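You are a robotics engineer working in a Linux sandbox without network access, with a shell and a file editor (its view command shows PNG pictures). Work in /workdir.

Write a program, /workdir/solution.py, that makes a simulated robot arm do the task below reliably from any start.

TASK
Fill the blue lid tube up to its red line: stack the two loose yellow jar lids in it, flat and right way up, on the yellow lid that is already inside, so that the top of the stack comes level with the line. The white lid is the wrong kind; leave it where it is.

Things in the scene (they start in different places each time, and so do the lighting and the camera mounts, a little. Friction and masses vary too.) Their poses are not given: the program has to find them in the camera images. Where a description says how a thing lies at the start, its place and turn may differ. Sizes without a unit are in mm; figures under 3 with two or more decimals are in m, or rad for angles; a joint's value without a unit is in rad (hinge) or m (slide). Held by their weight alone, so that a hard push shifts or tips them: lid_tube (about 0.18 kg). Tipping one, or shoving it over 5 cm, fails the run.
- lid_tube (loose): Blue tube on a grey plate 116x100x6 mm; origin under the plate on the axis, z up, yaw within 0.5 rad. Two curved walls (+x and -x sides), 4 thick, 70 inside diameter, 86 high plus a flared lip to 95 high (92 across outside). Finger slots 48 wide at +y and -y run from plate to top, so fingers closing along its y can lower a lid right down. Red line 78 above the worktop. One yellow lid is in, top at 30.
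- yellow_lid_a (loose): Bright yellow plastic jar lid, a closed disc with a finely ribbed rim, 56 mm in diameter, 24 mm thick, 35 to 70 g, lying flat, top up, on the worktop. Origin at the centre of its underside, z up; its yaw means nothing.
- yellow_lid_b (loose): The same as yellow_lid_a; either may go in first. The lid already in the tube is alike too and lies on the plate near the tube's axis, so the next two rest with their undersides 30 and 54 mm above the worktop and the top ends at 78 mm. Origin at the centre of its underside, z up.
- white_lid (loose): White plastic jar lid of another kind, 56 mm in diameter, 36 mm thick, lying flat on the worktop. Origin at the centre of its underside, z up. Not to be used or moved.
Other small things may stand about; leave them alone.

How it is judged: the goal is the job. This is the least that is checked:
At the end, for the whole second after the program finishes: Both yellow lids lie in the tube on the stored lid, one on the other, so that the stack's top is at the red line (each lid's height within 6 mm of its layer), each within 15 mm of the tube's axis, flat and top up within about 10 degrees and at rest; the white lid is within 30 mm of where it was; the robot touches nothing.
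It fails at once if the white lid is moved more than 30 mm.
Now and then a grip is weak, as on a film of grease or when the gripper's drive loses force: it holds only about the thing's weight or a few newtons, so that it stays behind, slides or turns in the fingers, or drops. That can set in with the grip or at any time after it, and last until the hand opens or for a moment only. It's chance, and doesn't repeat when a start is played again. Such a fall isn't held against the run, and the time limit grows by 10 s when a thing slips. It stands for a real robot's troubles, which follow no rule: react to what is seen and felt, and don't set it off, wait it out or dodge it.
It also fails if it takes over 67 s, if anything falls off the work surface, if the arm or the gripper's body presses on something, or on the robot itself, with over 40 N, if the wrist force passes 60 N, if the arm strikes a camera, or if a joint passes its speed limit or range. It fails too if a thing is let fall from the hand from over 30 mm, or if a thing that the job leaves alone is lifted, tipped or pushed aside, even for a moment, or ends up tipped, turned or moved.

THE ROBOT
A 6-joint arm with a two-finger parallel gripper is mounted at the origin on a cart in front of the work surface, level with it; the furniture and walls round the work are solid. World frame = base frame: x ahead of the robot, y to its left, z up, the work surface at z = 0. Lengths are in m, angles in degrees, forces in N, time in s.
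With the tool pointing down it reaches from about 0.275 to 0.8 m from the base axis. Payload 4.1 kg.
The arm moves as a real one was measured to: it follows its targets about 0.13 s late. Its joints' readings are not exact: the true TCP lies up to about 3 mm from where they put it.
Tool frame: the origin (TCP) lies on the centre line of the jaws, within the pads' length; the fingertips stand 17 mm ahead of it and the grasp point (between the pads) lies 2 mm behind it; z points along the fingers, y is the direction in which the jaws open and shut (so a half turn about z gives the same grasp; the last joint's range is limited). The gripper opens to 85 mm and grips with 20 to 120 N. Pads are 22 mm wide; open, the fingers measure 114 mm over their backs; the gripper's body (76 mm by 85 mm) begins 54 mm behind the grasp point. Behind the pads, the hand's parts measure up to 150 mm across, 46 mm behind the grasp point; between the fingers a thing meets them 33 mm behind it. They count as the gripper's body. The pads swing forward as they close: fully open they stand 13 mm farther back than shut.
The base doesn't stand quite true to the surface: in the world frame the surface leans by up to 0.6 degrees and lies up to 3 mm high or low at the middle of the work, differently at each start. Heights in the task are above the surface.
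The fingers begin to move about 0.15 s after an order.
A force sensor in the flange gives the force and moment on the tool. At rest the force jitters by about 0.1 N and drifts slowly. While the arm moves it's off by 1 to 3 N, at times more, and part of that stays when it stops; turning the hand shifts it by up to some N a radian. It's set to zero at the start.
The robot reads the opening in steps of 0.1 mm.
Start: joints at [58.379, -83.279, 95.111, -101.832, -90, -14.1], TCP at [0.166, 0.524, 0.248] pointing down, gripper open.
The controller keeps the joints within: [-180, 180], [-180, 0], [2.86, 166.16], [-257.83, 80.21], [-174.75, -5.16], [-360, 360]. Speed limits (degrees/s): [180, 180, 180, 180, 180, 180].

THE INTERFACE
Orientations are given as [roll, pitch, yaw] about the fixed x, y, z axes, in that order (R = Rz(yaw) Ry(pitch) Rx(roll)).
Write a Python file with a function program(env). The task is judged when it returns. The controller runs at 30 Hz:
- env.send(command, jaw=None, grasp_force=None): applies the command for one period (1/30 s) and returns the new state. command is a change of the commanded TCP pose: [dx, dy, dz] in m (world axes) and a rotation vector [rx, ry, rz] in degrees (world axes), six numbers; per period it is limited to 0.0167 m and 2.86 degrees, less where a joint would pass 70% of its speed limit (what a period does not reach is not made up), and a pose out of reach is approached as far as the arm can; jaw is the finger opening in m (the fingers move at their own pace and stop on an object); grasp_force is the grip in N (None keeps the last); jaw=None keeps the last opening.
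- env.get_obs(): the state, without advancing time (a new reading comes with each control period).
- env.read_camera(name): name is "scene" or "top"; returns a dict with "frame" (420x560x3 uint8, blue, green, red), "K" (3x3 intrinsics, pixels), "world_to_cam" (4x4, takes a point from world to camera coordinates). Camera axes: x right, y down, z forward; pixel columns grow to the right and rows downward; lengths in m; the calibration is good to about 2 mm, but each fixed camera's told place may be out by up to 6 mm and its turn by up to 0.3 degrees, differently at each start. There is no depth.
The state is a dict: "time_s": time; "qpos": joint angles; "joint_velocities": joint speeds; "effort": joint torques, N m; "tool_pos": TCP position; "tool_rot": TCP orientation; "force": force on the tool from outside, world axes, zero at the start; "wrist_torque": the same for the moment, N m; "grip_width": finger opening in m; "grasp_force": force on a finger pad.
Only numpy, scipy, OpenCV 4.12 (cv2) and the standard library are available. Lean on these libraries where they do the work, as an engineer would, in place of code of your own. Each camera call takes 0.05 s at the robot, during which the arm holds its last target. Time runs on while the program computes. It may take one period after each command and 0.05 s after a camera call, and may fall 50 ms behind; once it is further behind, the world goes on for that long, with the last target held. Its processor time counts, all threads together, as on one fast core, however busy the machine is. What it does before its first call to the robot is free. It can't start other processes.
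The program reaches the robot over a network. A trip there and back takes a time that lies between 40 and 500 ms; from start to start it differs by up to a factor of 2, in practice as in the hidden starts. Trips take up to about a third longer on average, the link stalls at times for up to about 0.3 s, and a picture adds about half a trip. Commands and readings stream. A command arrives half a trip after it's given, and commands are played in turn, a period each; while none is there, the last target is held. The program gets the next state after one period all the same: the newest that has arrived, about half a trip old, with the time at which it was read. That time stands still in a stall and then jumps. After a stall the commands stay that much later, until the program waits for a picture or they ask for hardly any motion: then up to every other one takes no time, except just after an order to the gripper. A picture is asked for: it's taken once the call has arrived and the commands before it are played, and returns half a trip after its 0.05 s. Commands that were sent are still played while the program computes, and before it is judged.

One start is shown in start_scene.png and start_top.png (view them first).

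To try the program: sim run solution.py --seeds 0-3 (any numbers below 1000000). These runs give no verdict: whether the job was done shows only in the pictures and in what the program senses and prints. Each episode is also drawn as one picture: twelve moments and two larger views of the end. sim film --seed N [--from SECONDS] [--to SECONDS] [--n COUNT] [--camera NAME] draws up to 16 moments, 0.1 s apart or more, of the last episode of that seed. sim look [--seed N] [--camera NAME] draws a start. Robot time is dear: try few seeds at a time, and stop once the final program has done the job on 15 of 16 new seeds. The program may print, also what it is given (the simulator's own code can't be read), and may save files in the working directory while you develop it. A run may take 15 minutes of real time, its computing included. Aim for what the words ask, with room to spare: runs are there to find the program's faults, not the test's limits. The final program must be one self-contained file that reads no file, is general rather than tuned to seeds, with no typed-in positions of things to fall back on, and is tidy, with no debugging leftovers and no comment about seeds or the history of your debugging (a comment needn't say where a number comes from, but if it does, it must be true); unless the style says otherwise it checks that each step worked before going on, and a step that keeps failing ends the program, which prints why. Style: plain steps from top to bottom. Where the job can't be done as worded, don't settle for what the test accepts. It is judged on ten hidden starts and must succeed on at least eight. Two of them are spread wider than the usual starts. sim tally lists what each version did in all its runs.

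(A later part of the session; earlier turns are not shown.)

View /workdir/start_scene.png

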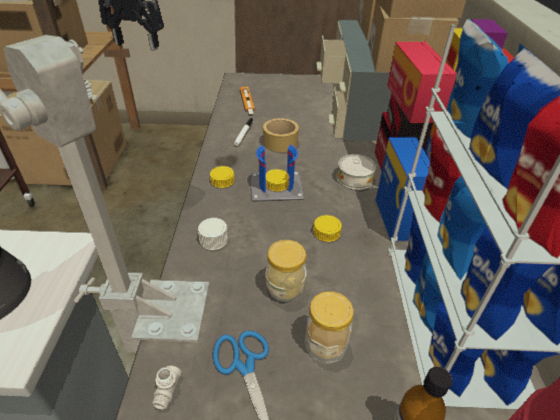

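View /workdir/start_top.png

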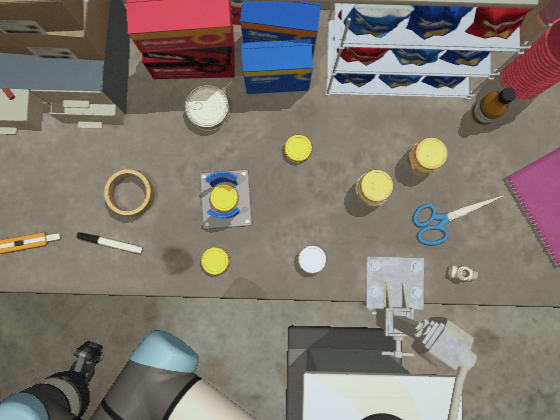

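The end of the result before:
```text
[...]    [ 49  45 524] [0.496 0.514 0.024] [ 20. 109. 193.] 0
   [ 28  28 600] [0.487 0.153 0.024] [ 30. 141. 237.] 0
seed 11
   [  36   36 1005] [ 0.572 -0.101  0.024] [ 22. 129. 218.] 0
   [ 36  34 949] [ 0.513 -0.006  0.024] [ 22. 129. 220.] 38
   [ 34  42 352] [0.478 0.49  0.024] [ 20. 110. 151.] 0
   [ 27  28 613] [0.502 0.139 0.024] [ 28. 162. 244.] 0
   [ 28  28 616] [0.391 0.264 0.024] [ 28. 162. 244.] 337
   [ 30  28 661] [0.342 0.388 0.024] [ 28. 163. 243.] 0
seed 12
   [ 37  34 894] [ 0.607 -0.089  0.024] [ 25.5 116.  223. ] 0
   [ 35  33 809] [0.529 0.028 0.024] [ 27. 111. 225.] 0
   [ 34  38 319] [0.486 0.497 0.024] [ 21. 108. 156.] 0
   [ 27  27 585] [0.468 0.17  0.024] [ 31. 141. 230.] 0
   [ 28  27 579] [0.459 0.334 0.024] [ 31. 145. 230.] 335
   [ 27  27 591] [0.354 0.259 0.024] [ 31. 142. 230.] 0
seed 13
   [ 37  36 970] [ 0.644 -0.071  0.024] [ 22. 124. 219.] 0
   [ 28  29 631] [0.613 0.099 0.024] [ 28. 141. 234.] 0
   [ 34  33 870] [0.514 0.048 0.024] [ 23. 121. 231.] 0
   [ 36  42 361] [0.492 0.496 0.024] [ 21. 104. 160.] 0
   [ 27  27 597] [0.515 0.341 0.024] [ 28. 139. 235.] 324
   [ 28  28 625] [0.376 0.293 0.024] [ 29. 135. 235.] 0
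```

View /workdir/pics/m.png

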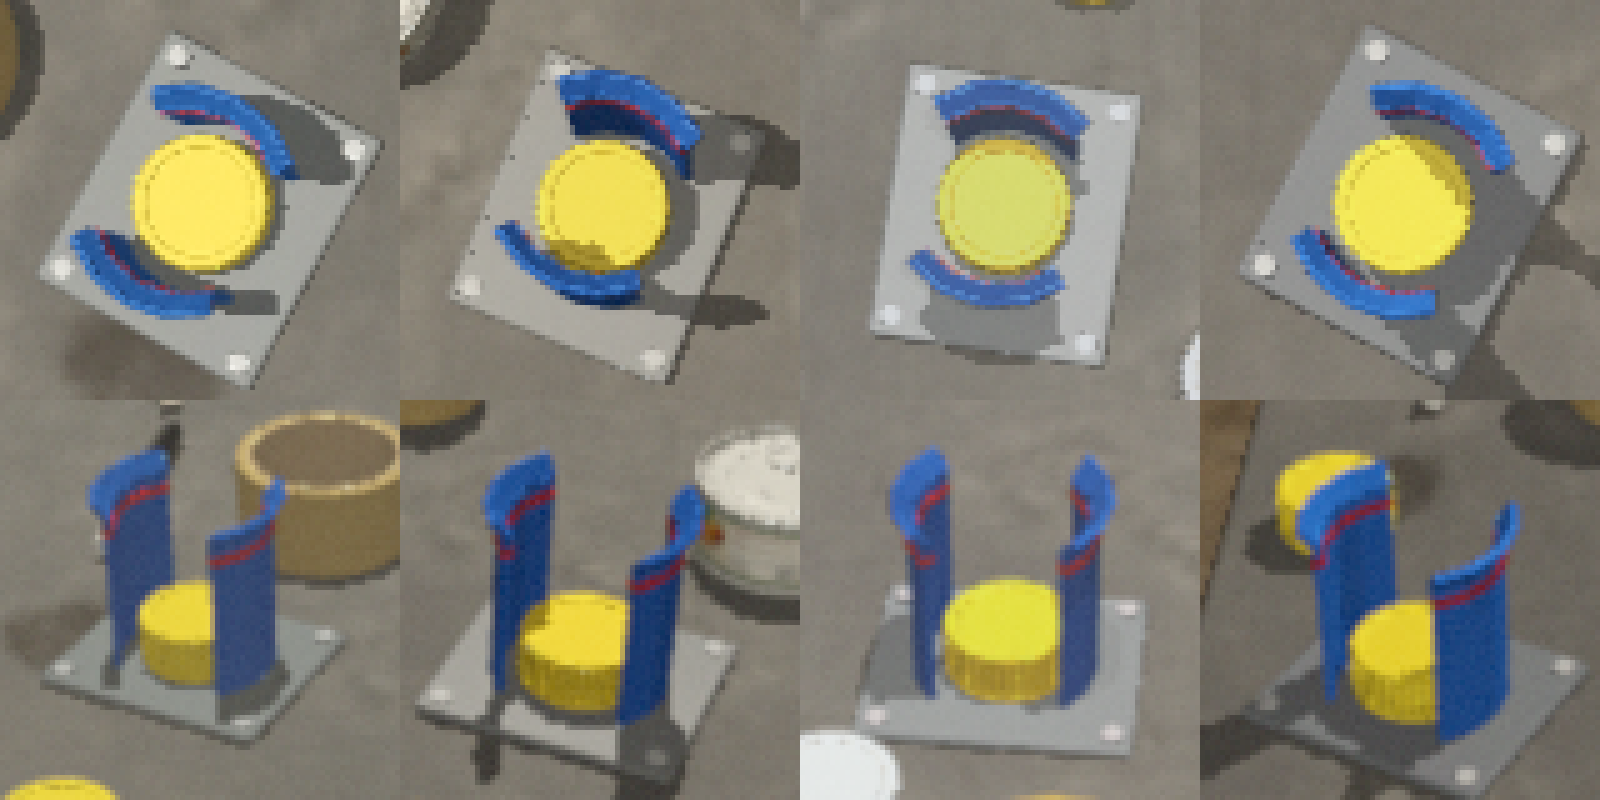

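```bash
cd /workdir; cat > vis.py <<'E'
import cv2
import numpy as np
from scipy.optimize import least_squares, minimize

LID_R, LID_H = 0.028, 0.024
PLATE_H = 0.006
WALL_ARC = np.radians(44)
WALL_PROFILE = [(0.035, 0.039, 0.006), (0.035, 0.039, 0.086), (0.042, 0.046, 0.095)]

class View:
    def __init__(self, shot):
        self.K, self.T = shot["K"], shot["world_to_cam"]
        self.bgr = shot["frame"]
        b, g, r = cv2.split(self.bgr.astype(np.float32))
        light = np.maximum(np.maximum(r, g), b) + 10
        self.yellow = np.clip(((np.minimum(r, g) - b) / light - 0.2) / 0.2, 0, 1)
        self.blue = np.clip(((b - np.maximum(r, 0.8*g)) / light - 0.15) / 0.2, 0, 1)
        self.red = np.clip(((r - g) / light - 0.2) / 0.2, 0, 1)
    def project(self, pts):
        p = (np.asarray(pts) @ self.T[:3, :3].T + self.T[:3, 3]) @ self.K.T
        return p[..., :2] / p[..., 2:]
    def on_plane(self, uv, z):
        pose = np.linalg.inv(self.T)
        uv = np.asarray(uv, float)
        ray = np.concatenate([uv, np.ones_like(uv[..., :1])], -1) @ np.linalg.inv(self.K).T @ pose[:3, :3].T
        return pose[:2, 3] + ray[..., :2] * (z - pose[2, 3]) / ray[..., 2:]

def arc(xy, r, z, a):
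    return np.c_[xy[0] + r*np.cos(a), xy[1] + r*np.sin(a), np.full(len(a), z)]
def cylinder(xy, z0, z1, r=LID_R):
    a=np.linspace(0,2*np.pi,32,endpoint=False)
    return [np.vstack([arc(xy,r,z0,a),arc(xy,r,z1,a)])]
def walls(x,y,yaw,half=WALL_ARC):
    out=[]
    for side in (0,np.pi):
        a=yaw+side+np.linspace(-half,half,7)
        rings=[np.stack([arc((x,y),ri,z,a),arc((x,y),ro,z,a)],1) for ri,ro,z in WALL_PROFILE]
        for lo,hi in zip(rings,rings[1:]):
            out+=[np.vstack([lo[i],lo[i+1],hi[i],hi[i+1]]) for i in range(6)]
    return out
S=4
def draw(view,solids,c,h):
    im=np.zeros((2*h*S,2*h*S),np.uint8)
    for p in view.project(np.array(solids)):
        q=((p-c+h+0.5)*S-0.5)*16
        cv2.fillConvexPoly(im,cv2.convexHull(np.round(q).astype(np.int32)),255,shift=4)
    return cv2.resize(im,(2*h,2*h),interpolation=cv2.INTER_AREA)/np.float32(255)
def crop(im,c,h):
    return cv2.getRectSubPix(im,(2*h,2*h),(c[0]-0.5,c[1]-0.5))
def fit(view,mask,model,p0,step,c,h):
    obs=crop(mask,c,h)
    f=lambda p:float(((draw(view,model(p),c,h)-obs)**2).sum())
    p0=np.array(p0,float)
    r=minimize(lambda u:f(p0+u*step),np.zeros(len(p0)),method='Nelder-Mead',options=dict(initial_simplex=np.vstack([np.zeros(len(p0)),np.eye(len(p0))]),xatol=.03,fatol=.3))
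    p=p0+r.x*step
    return p,r.fun/draw(view,model(p),c,h).sum()
E
cat > t1.py <<'E'
from vis import *
import time
np.set_printoptions(precision=1,suppress=True)
tiles=[]
for i in range(14):
    d=np.load(f'data/s{i}.npz')
    top,sc=[View({k:d[n+'_'+k] for k in ('frame','K','world_to_cam')}) for n in ('top','scene')]
    m=(top.yellow>.5).astype(np.uint8)
    dt=cv2.distanceTransform(cv2.morphologyEx(m,cv2.MORPH_CLOSE,np.ones((3,3))),cv2.DIST_L2,5)
    print('seed',i)
    lids=[]
    while dt.max()>9:
        v,u=np.unravel_index(dt.argmax(),dt.shape);r=dt.max();cv2.circle(dt,(int(u),int(v)),int(r*1.5),0,-1)
        c=np.array([u,v],float)
        p,e=fit(top,top.yellow,lambda p:cylinder(p,0,.024,p[2]),[*top.on_plane(c,.024),.028],np.array([.002]*3),c,22)
        nb=crop(top.blue,c,28).sum()
        print('  dt %.1f'%r,p*1000,'%.3f'%e,int(nb))
        if p[2]<.031: lids.append((nb,p,c))
    nb,p,c=max(lids,key=lambda l:l[0])
    t=time.time()
    mk=np.maximum(top.blue,top.red)
    q,e=fit(top,mk,lambda p:walls(*p),[*p[:2],0,WALL_ARC],np.array([.003,.003,.2,.05]),c,36)
    c2=sc.project([*q[:2],.05]).round()
    mk2=np.maximum(sc.blue,sc.red)
    q2,e2=fit(sc,mk2,lambda p:walls(*p),q,np.array([.003,.003,.1,.05]),c2,40)
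    print('  tube',(q[:2]-p[:2])*1000,np.degrees(q[2:]),'%.2f'%e,'scene',(q2[:2]-q[:2])*1000,np.degrees(q2[2:]),'%.2f'%e2,time.time()-t)
    tiles.append(np.vstack([cv2.resize(np.dstack([crop(k,cc,36),draw(v,walls(*qq),cc,36),crop(v.yellow,cc,36)]),None,fx=3.5,fy=3.5,interpolation=cv2.INTER_NEAREST) for v,k,cc,qq in((top,mk,c,q),(sc,mk2,c2,q2))]))
cv2.imwrite('pics/m.png',np.vstack([np.hstack(tiles[:7]),np.hstack(tiles[7:])])*255)
E
python3 t1.py
```

View /workdir/pics/m.png

```text
seed 0
  dt 16.0 [619.5 -39.2  31.9] 0.090 0
  dt 16.0 [515.6  27.8  32.3] 0.107 0
  dt 13.8 [443.6 397.   27.7] 0.005 428
  dt 13.6 [603.  229.4  27.8] 0.010 0
  dt 13.2 [390.7 243.2  28. ] 0.006 0
  dt 9.8 [ 707.  -222.    23.8] 0.204 0
  tube [-1.8 -1.9] [-27.6  44. ] 0.07 scene [-5.9 16.6] [-32.3  37.5] 0.11 0.10616445541381836
seed 1
  dt 16.0 [508.6  23.9  32.7] 0.077 0
  dt 15.4 [659.6 -70.2  32.4] 0.080 0
  dt 13.6 [507.9 180.9  27.9] 0.008 0
  dt 13.2 [627.1 264.3  27.6] 0.008 0
  dt 13.2 [515.4 350.7  27.1] 0.025 488
  dt 9.6 [ 699.1 -211.4   23.8] 0.235 1
  tube [-0.1 -0.8] [25.6 43.8] 0.06 scene [ 6.1 -9.4] [25.  42.4] 0.10 0.09315109252929688
seed 2
  dt 15.4 [662.9 -86.8  31.5] 0.086 0
  dt 15.4 [517.8  34.4  32.4] 0.082 0
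  dt 13.2 [592.5 127.3  27.5] 0.007 0
  dt 13.2 [585.2 262.6  27.2] 0.022 476
  dt 13.2 [446.5 342.4  27.7] 0.007 0
  dt 9.2 [ 708.9 -217.2   22.9] 0.226 0
  tube [-2.5 -1.7] [-23.6  43.9] 0.06 scene [-7.1  2.3] [-18.7  46.4] 0.12 0.1008455753326416
seed 3
  dt 15.8 [578.6  27.3  31.8] 0.127 0
  dt 15.4 [ 657.5 -141.4   31.4] 0.107 0
  dt 13.2 [651.8 164.3  27.3] 0.008 0
  dt 13.2 [515.8 187.5  27.4] 0.006 0
  dt 12.6 [477.3 352.   26.9] 0.015 405
  dt 9.2 [ 703.  -224.2   22. ] 0.287 0
  tube [ 0.8 -0.5] [ 5.5 43.2] 0.10 scene [-0.1 -3.5] [ 5.4 41. ] 0.10 0.08024811744689941
seed 4
  dt 16.0 [ 637.3 -110.4   31.9] 0.076 0
  dt 16.0 [498.1  23.5  32.5] 0.062 0
  dt 13.6 [428.3 141.3  27.5] 0.008 0
  dt 13.6 [388.9 386.6  27.6] 0.006 0
  dt 13.4 [478.6 276.1  27.4] 0.008 390
  dt 9.4 [ 696.  -218.    23.4] 0.209 1
  tube [0.2 0.4] [-24.5  43.9] 0.09 scene [-0.3  4.1] [-24.3  41.7] 0.10 0.07539582252502441
seed 5
  dt 15.4 [548.   25.3  32.4] 0.065 0
  dt 15.2 [636.  -70.   31.9] 0.053 0
  dt 13.2 [449.1 178.2  27.7] 0.009 0
  dt 13.2 [349.1 330.1  27.4] 0.010 0
  dt 12.8 [474.9 347.4  27.2] 0.012 375
  tube [ 1.9 -0.9] [-12.5  44.6] 0.14 scene [ 0.5 -0.3] [-11.7  41.3] 0.12 0.07964730262756348
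seed 6
  dt 15.4 [ 607.1 -109.3   31.8] 0.083 0
  dt 15.4 [538.4  32.3  32.2] 0.091 0
  dt 13.4 [330.4 326.8  27.6] 0.008 0
  dt 13.2 [630.6 212.8  27.5] 0.007 0
  dt 13.2 [515.2 247.   27.4] 0.006 374
  tube [-2.1 -0.4] [-6.7 43.1] 0.14 scene [0.1 9.1] [-6.8 40.7] 0.08 0.08402872085571289
seed 7
  dt 16.0 [518.   61.7  32.3] 0.072 0
  dt 15.8 [671.2 -91.3  31.6] 0.076 0
  dt 13.6 [386.  259.8  27.7] 0.009 0
  dt 13.2 [557.9 304.   27.4] 0.007 0
  dt 13.2 [426.7 370.1  27.3] 0.010 412
  dt 9.4 [ 706.9 -220.    23.9] 0.215 2
  tube [-0.1 -2.6] [-15.8  43.3] 0.09 scene [-2.6  4.5] [-15.1  41.5] 0.11 0.0794672966003418
seed 8
  dt 15.4 [ 615.6 -113.6   32. ] 0.058 0
  dt 15.4 [555.   23.3  32.8] 0.051 0
  dt 13.8 [400.7 401.8  27.3] 0.007 393
  dt 13.4 [457.5 284.5  27.9] 0.006 0
  dt 13.2 [572.1 214.   27.7] 0.007 0
  dt 9.4 [ 704.1 -223.    23.5] 0.204 1
  tube [-1.3 -0.4] [16.4 43. ] 0.11 scene [ 4.8 -0.9] [16.2 39. ] 0.19 0.07821774482727051
seed 9
  dt 15.8 [624.2 -76.5  32.5] 0.062 0
  dt 15.6 [535.1  68.6  32.8] 0.055 0
  dt 13.6 [372.7 394.5  27.6] 0.008 0
  dt 13.2 [433.3 292.1  27.3] 0.006 383
  dt 13.0 [583.2 254.3  27.5] 0.006 0
  dt 9.4 [ 712.  -218.    23.8] 0.212 9
  tube [-0.2 -1.8] [16.2 43.5] 0.09 scene [-11.6   3.6] [16.6 40.7] 0.10 0.08417534828186035
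seed 10
  dt 15.2 [632.7 -87.5  31.6] 0.090 0
  dt 15.2 [536.9  -4.3  32.3] 0.100 7
  dt 13.2 [586.9 212.3  27.7] 0.010 0
  dt 13.2 [487.7 152.8  27.8] 0.007 0
  dt 13.0 [553.6 374.   27.3] 0.018 411
  dt 9.2 [ 702.4 -215.9   22.8] 0.238 1
  tube [-0.2  0.4] [-20.2  43.3] 0.11 scene [ 2.6 11.1] [-20.5  40.1] 0.12 0.09462714195251465
seed 11
  dt 16.0 [ 576.5 -106.7   31.7] 0.099 0
  dt 16.0 [516.1 -10.2  32.3] 0.107 33
  dt 14.2 [341.5 389.7  27.7] 0.007 0
  dt 13.8 [503.2 138.4  27.4] 0.010 0
  dt 13.4 [391.3 264.2  27.6] 0.006 386
  dt 9.6 [ 697.8 -220.6   23.8] 0.200 4
  tube [ 0.5 -1.9] [-27.3  44.2] 0.08 scene [ 2.9 -6.6] [-26.3  43.7] 0.11 0.09710979461669922
seed 12
  dt 15.4 [611.6 -94.   32.3] 0.077 0
  dt 15.4 [532.1  25.4  32.5] 0.078 0
  dt 13.2 [468.6 169.4  27.6] 0.008 0
  dt 13.2 [353.6 259.5  27.7] 0.008 0
  dt 13.0 [460.2 334.6  27.3] 0.009 375
  dt 9.2 [ 704.3 -217.2   23.7] 0.218 7
  tube [0.2 0.6] [-18.4  43.7] 0.11 scene [ 1.2 -8.3] [-15.9  43.2] 0.13 0.09209251403808594
seed 13
  dt 15.4 [649.  -76.4  31.3] 0.103 0
  dt 15.4 [515.5  46.7  32.2] 0.119 0
  dt 14.0 [614.6  98.6  27.5] 0.008 0
  dt 13.4 [375.6 293.5  27.7] 0.004 0
  dt 13.2 [516.3 342.   27.2] 0.010 407
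  tube [ 0.9 -2.7] [-13.9  43.2] 0.09 scene [-5.9 -0.2] [-12.7  42. ] 0.10 0.10918045043945312
[ WARN:0@2.064] global loadsave.cpp:1063 imwrite_ Unsupported depth image for selected encoder is fallbacked to CV_8U.
```

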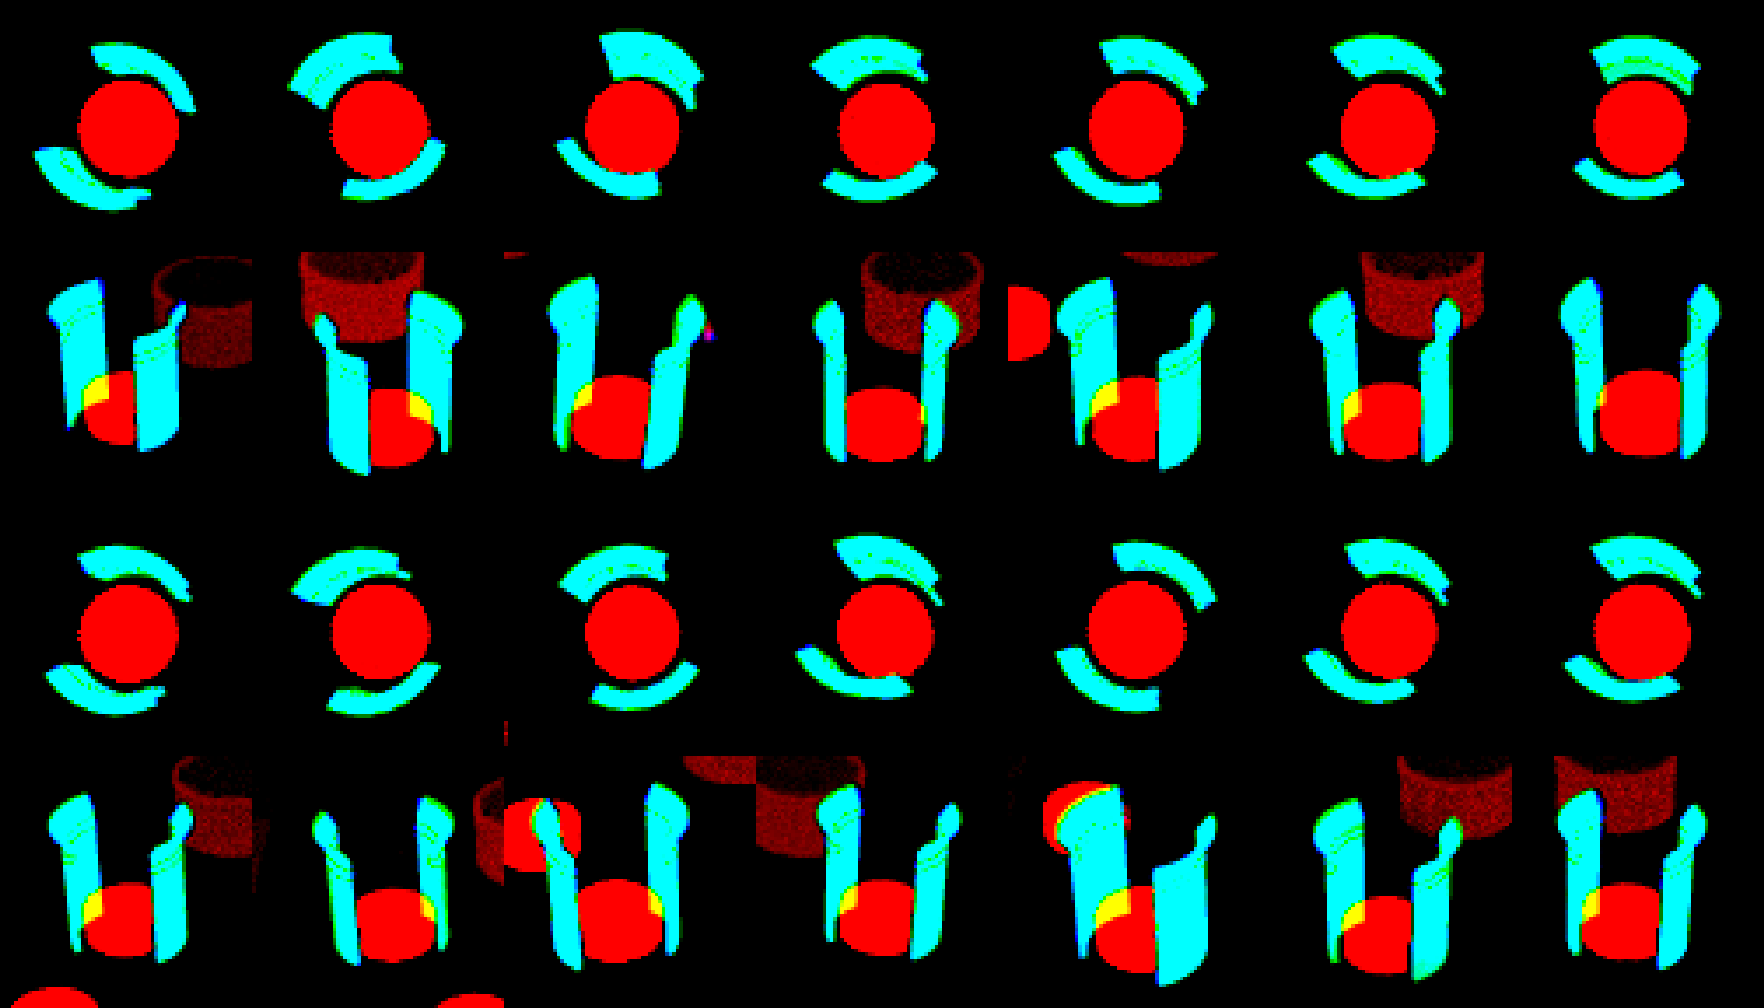

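```bash
cd /workdir; cat > solution.py <<'E'
"""Stack the two loose yellow lids in the blue tube, up to its red line."""
from dataclasses import dataclass

import cv2
import numpy as np
from scipy.optimize import minimize
from scipy.spatial.transform import Rotation

# Things. Lengths are in m, angles in degrees.
LID_R, LID_H = 0.028, 0.024
PLATE_H = 0.006
TUBE_H = 0.095
WALL_HALF_ARC = 44
WALL_PROFILE = [(0.035, 0.039, PLATE_H), (0.035, 0.039, 0.086), (0.042, 0.046, TUBE_H)]
FULL_STACK = 3

# Robot.
RATE = 30
JAW_OPEN, JAW_RELEASE = 0.085, 0.072
GRIP_FORCE = 30
GRIP_Z = 0.020                      # TCP above the underside of a gripped lid
CARRY_Z = TUBE_H + 0.020 + GRIP_Z   # a held lid clears the tube's lip
TOUCH_FORCE = 4.0


class Failure(Exception):
    """The job cannot go on."""


class Retry(Exception):
    """A step did not work: look again and have another go."""


# ---------------------------------------------------------------- seeing

class View:
    """One picture, its soft colour masks and its geometry."""

    def __init__(self, shot):
        self.K, self.T, self.bgr = shot["K"], shot["world_to_cam"], shot["frame"]
        b, g, r = cv2.split(self.bgr.astype(np.float32))
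        light = np.maximum(np.maximum(r, g), b) + 10
        self.yellowness = (np.minimum(r, g) - b) / light
        self.yellow = ramp(self.yellowness, 0.2, 0.4)
        blue = ramp((b - np.maximum(r, 0.8 * g)) / light, 0.15, 0.35)
        self.wall = np.maximum(blue, ramp((r - g) / light, 0.2, 0.4))

    def project(self, points):
        p = (np.asarray(points) @ self.T[:3, :3].T + self.T[:3, 3]) @ self.K.T
        return p[..., :2] / p[..., 2:]

    def on_plane(self, pixels, z):
        pose = np.linalg.inv(self.T)
        rays = np.insert(np.asarray(pixels, float), 2, 1, axis=-1) @ (pose[:3, :3] @ np.linalg.inv(self.K)).T
        return pose[:2, 3] + rays[..., :2] * (z - pose[2, 3]) / rays[..., 2:]


class Patch:
    """A square of a view, in which drawn models are compared with a mask."""

    def __init__(self, view, point, half):
        self.view, self.size = view, 2 * half + 1
        self.centre = np.round(view.project(point))

    def cut(self, mask):
        return cv2.getRectSubPix(mask, (self.size, self.size), tuple(self.centre))

    def draw(self, solids):
        """Soft silhouette of convex solids, each given by its corners."""
        fine = np.zeros((4 * self.size, 4 * self.size), np.uint8)
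        for corners in self.view.project(solids):
            q = 16 * (4 * (corners - self.centre + self.size / 2) - 0.5)
            cv2.fillConvexPoly(fine, cv2.convexHull(np.round(q).astype(np.int32)), 255, shift=4)
        return cv2.resize(fine, (self.size, self.size), interpolation=cv2.INTER_AREA) / np.float32(255)

    def fit(self, mask, model, guess, step, weight=1.0):
        """Parameters of the model that best match the mask, and the mismatch as a share of its area."""
        seen, guess, n = self.cut(mask), np.array(guess, float), len(guess)

        def mismatch(u):
            return float((weight * (self.draw(model(*(guess + u * step))) - seen) ** 2).sum())

        options = {"initial_simplex": np.vstack([np.zeros(n), np.eye(n)]), "xatol": 0.03, "fatol": 0.3}
        best = minimize(mismatch, np.zeros(n), method="Nelder-Mead", options=options)
        found = guess + best.x * step
        return found, best.fun / max(float((weight * self.draw(model(*found))).sum()), 1.0)


def ramp(value, low, high):
    return np.clip((value - low) / (high - low), 0, 1)


def arc(x, y, radius, z, angles):
    a = np.radians(angles)
    return np.c_[x + radius * np.cos(a), y + radius * np.sin(a), np.full(len(a), z)]


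def cylinder(x, y, bottom, top, radius=LID_R):
    angles = np.arange(0, 360, 12)
    return np.array([np.vstack([arc(x, y, radius, bottom, angles), arc(x, y, radius, top, angles)])])


def tube_walls(x, y, yaw):
    pieces = []
    for side in (0, 180):
        angles = yaw + side + np.linspace(-WALL_HALF_ARC, WALL_HALF_ARC, 7)
        rings = [np.stack([arc(x, y, inner, z, angles), arc(x, y, outer, z, angles)], axis=1)
                 for inner, outer, z in WALL_PROFILE]
        for low, high in zip(rings, rings[1:]):
            pieces.append(np.concatenate([low[:-1], low[1:], high[:-1], high[1:]], axis=1))
    return np.concatenate(pieces)


def yellow_spots(top):
    """Places, within reach, of the yellow patches that are about as wide as a lid."""
    mask = cv2.morphologyEx((top.yellow > 0.5).astype(np.uint8), cv2.MORPH_CLOSE, np.ones((3, 3)))
    depth = cv2.distanceTransform(mask, cv2.DIST_L2, 5)
    lid_px = LID_R * top.K[0, 0] / np.linalg.inv(top.T)[2, 3]
    spots = []
    while True:
        _, radius, _, pixel = cv2.minMaxLoc(depth)
        if radius < 0.75 * lid_px:
            return spots
        cv2.circle(depth, pixel, int(1.5 * radius), 0, -1)
        xy = top.on_plane(pixel, LID_H)
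        if 0.27 < np.linalg.norm(xy) < 0.8:
            spots.append(xy)


def find_tube(top, spots):
    """The tube's (x, y, yaw): the walls stand round one of the yellow spots."""
    patches = [Patch(top, [*xy, LID_H], 36) for xy in spots]
    fits = [patch.fit(top.wall, tube_walls, [*xy, 0], [0.004, 0.004, 12])
            for xy, patch in zip(spots, patches) if patch.cut(top.wall).sum() > 200]
    tube, mismatch = min(fits, key=lambda fit: fit[1], default=(None, np.inf))
    if mismatch > 0.4:
        raise Failure("the tube is not in sight")
    return tube


def find_loose_lids(top, spots, tube):
    """Centres of the lids outside the tube. Jar tops are yellow too, but wider."""
    lids = []
    for xy in spots:
        if np.linalg.norm(xy - tube[:2]) < 0.035:
            continue
        patch = Patch(top, [*xy, LID_H], 19)
        (x, y, radius), mismatch = patch.fit(top.yellow, lambda x, y, r: cylinder(x, y, 0, LID_H, r),
                                             [*xy, LID_R], 0.002, 1 - patch.cut(top.wall))
        if abs(radius - LID_R) < 0.002 and mismatch < 0.06:
            lids.append(np.array([x, y]))
    return lids


def stack_height(side, tube, lids):
    """Height of the top of the stack, measured against the tube's walls in the side view."""
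    patch = Patch(side, [*tube[:2], TUBE_H / 2], 40)
    (x, y), _ = patch.fit(side.wall, lambda x, y: tube_walls(x, y, tube[2]), tube[:2], 0.005,
                          1 - patch.cut(side.yellow))
    weight = 1 - patch.cut(side.wall)
    for lid in lids:
        weight *= 1 - patch.draw(cylinder(*(lid + (x, y) - tube[:2]), 0, LID_H, LID_R + 0.003))
    seen = patch.cut(ramp(side.yellowness, 0.35, 0.55))
    heights = np.arange(0.020, 0.110, 0.001)
    mismatch = [(weight * (patch.draw(cylinder(x, y, PLATE_H, h)) - seen) ** 2).sum() for h in heights]
    return heights[np.argmin(mismatch)]


def find_clutter(top, tube):
    """Points of the worktop covered by anything coloured, bright or very dark, the tube's plate aside."""
    _, saturation, value = cv2.split(cv2.cvtColor(cv2.blur(top.bgr, (3, 3)), cv2.COLOR_BGR2HSV))
    u, v = top.project([*tube[:2], 0]).astype(int)
    worktop = np.median(value[max(v - 70, 0):v + 70, max(u - 70, 0):u + 70])
    mask = (saturation > 90) | (value > 1.3 * worktop) | (value < 0.25 * worktop)
    points = top.on_plane(np.argwhere(mask[::2, ::2])[:, ::-1] * 2, LID_H)
    on_plate = np.all(np.abs(to_local(points, tube[:2], tube[2])) < (0.063, 0.055), axis=1)
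    return np.vstack([points[~on_plate], tube_walls(*tube).reshape(-1, 3)[:, :2]])


@dataclass
class Scene:
    """What one look shows, in the top camera's idea of the world."""
    tube: np.ndarray
    lids: list
    stack_top: float
    clutter: np.ndarray


def look(arm):
    arm.park()
    top, side = View(arm.env.read_camera("top")), View(arm.env.read_camera("scene"))
    spots = yellow_spots(top)
    tube = find_tube(top, spots)
    lids = find_loose_lids(top, spots, tube)
    scene = Scene(tube, lids, stack_height(side, tube, lids), find_clutter(top, tube))
    print(f"{arm.state['time_s']:.1f} s: tube at {tube.round(4)}, stack top at {1000 * scene.stack_top:.0f} mm, "
          f"loose lids at {np.round(lids, 4).tolist()}")
    return scene


# ---------------------------------------------------------------- planning

YAWS = np.arange(0, 180, 5)
HAND_OUTLINE = [(0.020, 0.075), (0.038, 0.043)]   # half sizes from above: open fingers, body


def to_local(points, origin, yaw):
    c, s = np.cos(np.radians(yaw)), np.sin(np.radians(yaw))
    return (points - origin) @ np.array([[c, -s], [s, c]])


def jaw_axis(yaw):
    return np.array([-np.sin(np.radians(yaw)), np.cos(np.radians(yaw))])


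def turn_between(yaw, other):
    """The smallest turn from one grasp to another; half a turn gives the same grasp."""
    return (other - yaw + 90) % 180 - 90


def room_round(scene, lid):
    """For each of YAWS, the gap between the open hand at this lid and its neighbours, up to 30 mm."""
    distance = np.linalg.norm(scene.clutter - lid, axis=1)
    near = scene.clutter[(distance > LID_R + 0.008) & (distance < 0.12)]
    room = []
    for yaw in YAWS:
        local = np.abs(to_local(near, lid, yaw))
        room.append(min(np.linalg.norm(np.maximum(local - half, 0), axis=1).min(initial=0.03)
                        for half in HAND_OUTLINE))
    return np.array(room)


# ---------------------------------------------------------------- moving

class Arm:
    """Straight moves of the downward-pointing hand."""

    def __init__(self, env):
        self.env = env
        self.state = env.get_obs()
        self.home = np.array(self.state["tool_pos"])
        self.pos, self.yaw = self.home.copy(), self.state["tool_rot"][2]
        self.carrying = False

    def step(self, pos, yaw, **gripper):
        self.state = self.env.send([*(pos - self.pos), 0, 0, yaw - self.yaw], **gripper)
        self.pos, self.yaw = np.array(pos), yaw
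        if self.carrying and not self.lid_in_jaws():
            self.carrying = False
            raise Retry("the lid slipped out of the fingers")

    def hold(self, seconds):
        for _ in range(round(seconds * RATE)):
            self.step(self.pos, self.yaw)

    def glide(self, pos, yaw=None, speed=0.45):
        """Command a smooth move with this peak speed, without waiting for the arm."""
        start, start_yaw = self.pos, self.yaw
        move = np.asarray(pos) - start
        turn = 0 if yaw is None else turn_between(start_yaw, yaw)
        swing = np.degrees(np.arctan2(pos[1], pos[0]) - np.arctan2(start[1], start[0]))
        length = np.linalg.norm(move)
        seconds = max(np.pi / 2 * max(length / speed, abs(turn) / 80, abs(turn - swing) / 100),
                      np.pi * np.sqrt(length / 3), 0.2)
        for share in (1 - np.cos(np.linspace(0, np.pi, int(seconds * RATE) + 2)[1:])) / 2:
            self.step(start + share * move, start_yaw + share * turn)

    def settle(self):
        """Wait until the arm has arrived; make up for any motion that the controller cut short."""
        for _ in range(3):
            for _ in range(int(1.5 * RATE)):
                self.step(self.pos, self.yaw)
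                if (np.linalg.norm(self.state["tool_pos"] - self.pos) < 0.001
                        and abs(turn_between(self.state["tool_rot"][2], self.yaw)) < 0.5):
                    return
            pos, yaw = self.pos, self.yaw
            self.pos, self.yaw = np.array(self.state["tool_pos"]), self.state["tool_rot"][2]
            self.glide(pos, yaw, speed=0.1)
        raise Failure("the arm does not reach its target")

    def set_height(self, z, speed=0.3):
        self.glide([*self.pos[:2], z], speed=speed)

    def park(self):
        self.glide(self.home)
        self.settle()

    def lid_in_jaws(self):
        return abs(self.state["grip_width"] - 2 * LID_R) < 0.005

    def open(self, width):
        self.carrying = False
        self.step(self.pos, self.yaw, jaw=width)
        for _ in range(3 * RATE):
            self.step(self.pos, self.yaw)
            if self.state["grip_width"] > width - 0.003:
                return
        raise Failure("the gripper does not open")

    def close(self):
        """Close until the fingers stop."""
        self.step(self.pos, self.yaw, jaw=0.0, grasp_force=GRIP_FORCE)
        width, since = self.state["grip_width"], self.state["time_s"]
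        for _ in range(3 * RATE):
            self.step(self.pos, self.yaw)
            if abs(self.state["grip_width"] - width) > 0.0003:
                width, since = self.state["grip_width"], self.state["time_s"]
            elif width < JAW_OPEN - 0.005 and self.state["time_s"] - since > 0.2:
                return

    def feel_down(self, lowest, speed):
        """Go down until something pushes back; tell whether it did."""
        rest = self.state["force"][2]
        while self.pos[2] > lowest:
            self.step(self.pos - (0, 0, speed / RATE), self.yaw)
            if self.state["force"][2] - rest > TOUCH_FORCE:
                self.glide([*self.pos[:2], self.state["tool_pos"][2]])
                return True
        return False


# ---------------------------------------------------------------- the steps

def grip(arm, xy, yaw):
    """Come down round a lid on the worktop and close the fingers on it."""
    arm.glide([*xy, CARRY_Z], yaw)
    arm.set_height(GRIP_Z)
    arm.settle()
    arm.close()
    if not arm.lid_in_jaws():
        raise Retry("the fingers missed the lid")


def measure_camera_offset(arm, scene):
    """Pinch each lid, in crossing directions, and see where the lids then appear.

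    A pinch centres a lid between the jaws, so along the jaws its place is known to the arm.
    Returns the new scene and what must be added to a place in it to get the arm's coordinates.
    """
    pinched = sorted(scene.lids, key=lambda lid: -lid[1])
    first, second = (room_round(scene, lid) for lid in pinched)
    crossing = np.abs(turn_between(YAWS[:, None], YAWS))
    score = (np.minimum.outer(first, second) + 1e-4 * crossing - (crossing < 55)
             - 2e-5 * np.abs(turn_between(arm.yaw, YAWS))[:, None])
    yaws = YAWS[list(np.unravel_index(np.argmax(score), score.shape))]
    for lid, yaw in zip(pinched, yaws):
        grip(arm, lid, yaw)
        arm.open(JAW_OPEN)
        arm.set_height(CARRY_Z)
    scene = look(arm)
    shifts = [min((lid - seen for seen in scene.lids), key=np.linalg.norm) for lid in pinched]
    axes = np.array([jaw_axis(yaw) for yaw in yaws])
    offset = np.linalg.solve(axes, np.sum(axes * shifts, axis=1))
    print(f"camera offset {(1000 * offset).round(1)} mm", yaws, np.array(shifts) * 1000)
    return scene, offset


def pick(arm, scene, offset):
    lid = max(scene.lids, key=lambda lid: room_round(scene, lid).max())
    score = room_round(scene, lid) - 1e-4 * np.abs(turn_between(YAWS, scene.tube[2]))
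    grip(arm, lid + offset, YAWS[np.argmax(score)])
    arm.carrying = True
    arm.set_height(CARRY_Z)


def place(arm, scene, offset, stacked):
    seat = PLATE_H + stacked * LID_H + GRIP_Z
    arm.glide([*(scene.tube[:2] + offset), CARRY_Z], scene.tube[2], speed=0.3)
    arm.settle()
    arm.set_height(seat + 0.015, speed=0.1)
    arm.settle()
    touched = arm.feel_down(seat - 0.012, 0.010)
    print(f"touched {touched} at {1000 * (arm.pos[2] - seat):.1f} mm")
    arm.open(JAW_RELEASE)
    arm.set_height(CARRY_Z)
    arm.open(JAW_OPEN)


def program(env):
    arm = Arm(env)
    try:
        scene = look(arm)
        scene, offset = measure_camera_offset(arm, scene)
        for _ in range(5):
            stacked = round((scene.stack_top - PLATE_H) / LID_H)
            if stacked == FULL_STACK:
                break
            try:
                pick(arm, scene, offset)
                place(arm, scene, offset, stacked)
            except Retry as reason:
                print(reason)
                arm.open(JAW_RELEASE)
                arm.set_height(CARRY_Z)
                arm.open(JAW_OPEN)
            scene = look(arm)
    except Failure as reason:
        print(f"stopped: {reason}")
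E
cat > wrap.txt <<'E'

_program = program
def program(env):
    import pickle
    log = {'st': [], 'cam': []}
    class P:
        def get_obs(s): return env.get_obs()
        def send(s, c, **k):
            o = env.send(c, **k); log['st'].append((list(c), k, o)); return o
        def read_camera(s, n):
            r = env.read_camera(n); log['cam'].append((n, env.get_obs()['time_s'], r)); return r
    try: _program(P())
    finally: pickle.dump(log, open('/workdir/data/cur.pk', 'wb'))
E
cat > dev.sh <<'E'
#!/bin/bash
cd /workdir; cat ${SRC:-solution.py} $EXTRA wrap.txt > dev.py
for s in "$@"; do sim run dev.py --seeds $s; mv data/cur.pk data/r$s$TAG.pk; done
E
chmod +x dev.sh
cat > t2.py <<'E'
from solution import *
import time
for i in range(14):
    d=np.load(f'data/s{i}.npz')
    class E:
        def read_camera(s,n): return {k:d[n+'_'+k] for k in ('frame','K','world_to_cam')}
    class A:
        env=E();state={'time_s':0}
        def park(s):pass
    t=time.time();sc=look(A());print('   ',time.time()-t,[(room_round(sc,l)[::3]*1000).astype(int).tolist() for l in sc.lids])
E
python3 t2.py
```

```text
0.0 s: tube at [  0.4417   0.3953 -28.0586], stack top at 28 mm, loose lids at [[0.6031, 0.2295], [0.3907, 0.2432]]
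    0.08167338371276855 [[30, 30, 30, 30, 30, 30, 30, 30, 30, 30, 30, 30], [29, 13, 10, 12, 10, 21, 30, 30, 30, 30, 30, 30]]
0.0 s: tube at [ 0.5154  0.3498 25.8018], stack top at 28 mm, loose lids at [[0.5079, 0.1809], [0.627, 0.2641]]
    0.08295488357543945 [[30, 30, 30, 30, 30, 30, 30, 30, 30, 30, 30, 30], [10, 17, 21, 20, 11, 6, 9, 6, 8, 10, 8, 7]]
0.0 s: tube at [  0.5828   0.261  -23.5356], stack top at 29 mm, loose lids at [[0.5926, 0.1275], [0.4464, 0.3424]]
    0.08769989013671875 [[15, 15, 30, 30, 30, 30, 26, 14, 6, 8, 6, 12], [30, 30, 30, 30, 30, 30, 30, 30, 30, 30, 30, 30]]
0.0 s: tube at [0.478  0.3512 5.0579], stack top at 28 mm, loose lids at [[0.6517, 0.1644], [0.5157, 0.1874]]
    0.08391213417053223 [[24, 19, 12, 0, 1, 0, 0, 0, 0, 1, 13, 20], [30, 30, 30, 30, 30, 30, 30, 30, 30, 30, 30, 30]]
0.0 s: tube at [  0.4788   0.2765 -24.8024], stack top at 29 mm, loose lids at [[0.4283, 0.1412], [0.3889, 0.3866]]
    0.0730276107788086 [[29, 22, 25, 22, 25, 30, 30, 30, 30, 30, 30, 30], [30, 20, 19, 20, 19, 29, 30, 30, 30, 30, 30, 30]]
0.0 s: tube at [  0.4767   0.3466 -12.4023], stack top at 29 mm, loose lids at [[0.449, 0.1781], [0.3491, 0.3303]]
    0.06907248497009277 [[30, 30, 30, 30, 30, 30, 30, 30, 30, 30, 30, 30], [30, 30, 30, 27, 18, 6, 6, 6, 8, 19, 27, 30]]
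0.0 s: tube at [ 0.5132  0.2466 -6.9302], stack top at 29 mm, loose lids at [[0.3305, 0.3268], [0.6306, 0.2128]]
    0.07113480567932129 [[30, 30, 30, 30, 30, 30, 30, 30, 30, 30, 30, 30], [30, 24, 19, 4, 1, 1, 0, 7, 14, 21, 30, 30]]
0.0 s: tube at [  0.4267   0.3675 -15.3253], stack top at 30 mm, loose lids at [[0.386, 0.2597], [0.5578, 0.3039]]
    0.07819414138793945 [[10, 8, 18, 21, 18, 25, 30, 29, 16, 18, 16, 8], [30, 30, 30, 23, 24, 23, 25, 27, 29, 27, 30, 30]]
0.0 s: tube at [ 0.3994  0.4015 16.5131], stack top at 28 mm, loose lids at [[0.4575, 0.2845], [0.5721, 0.2139]]
    0.0784614086151123 [[20, 21, 20, 27, 24, 14, 4, 4, 3, 9, 22, 25], [30, 30, 30, 30, 30, 30, 30, 30, 30, 30, 30, 30]]
0.0 s: tube at [ 0.4331  0.2903 15.6928], stack top at 30 mm, loose lids at [[0.3727, 0.3946], [0.5833, 0.2542]]
    0.07548308372497559 [[7, 9, 7, 22, 28, 30, 30, 30, 30, 30, 26, 20], [30, 30, 30, 30, 30, 30, 30, 30, 30, 30, 30, 30]]
0.0 s: tube at [  0.5536   0.3753 -20.9649], stack top at 29 mm, loose lids at [[0.587, 0.2124], [0.4875, 0.1527]]
    0.07213115692138672 [[30, 30, 30, 30, 30, 30, 18, 10, 12, 10, 19, 30], [30, 30, 30, 30, 30, 28, 18, 7, 9, 7, 13, 27]]
0.0 s: tube at [  0.3916   0.2623 -27.1169], stack top at 29 mm, loose lids at [[0.3416, 0.3896], [0.5032, 0.1384]]
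    0.07933187484741211 [[14, 14, 14, 16, 18, 9, 11, 0, 0, 0, 5, 11], [26, 29, 30, 30, 30, 30, 30, 30, 30, 24, 24, 24]]
0.0 s: tube at [  0.4604   0.3354 -19.1232], stack top at 27 mm, loose lids at [[0.4686, 0.1694], [0.3537, 0.2596]]
    0.07540440559387207 [[30, 30, 30, 30, 30, 30, 30, 30, 30, 30, 30, 30], [30, 30, 30, 30, 30, 30, 28, 17, 9, 10, 10, 22]]
0.0 s: tube at [  0.5172   0.3392 -13.9969], stack top at 30 mm, loose lids at [[0.6146, 0.0988], [0.3757, 0.2934]]
    0.08631086349487305 [[29, 30, 30, 30, 26, 21, 7, 1, 3, 3, 11, 22], [30, 30, 30, 30, 30, 30, 25, 27, 25, 28, 30, 30]]
```

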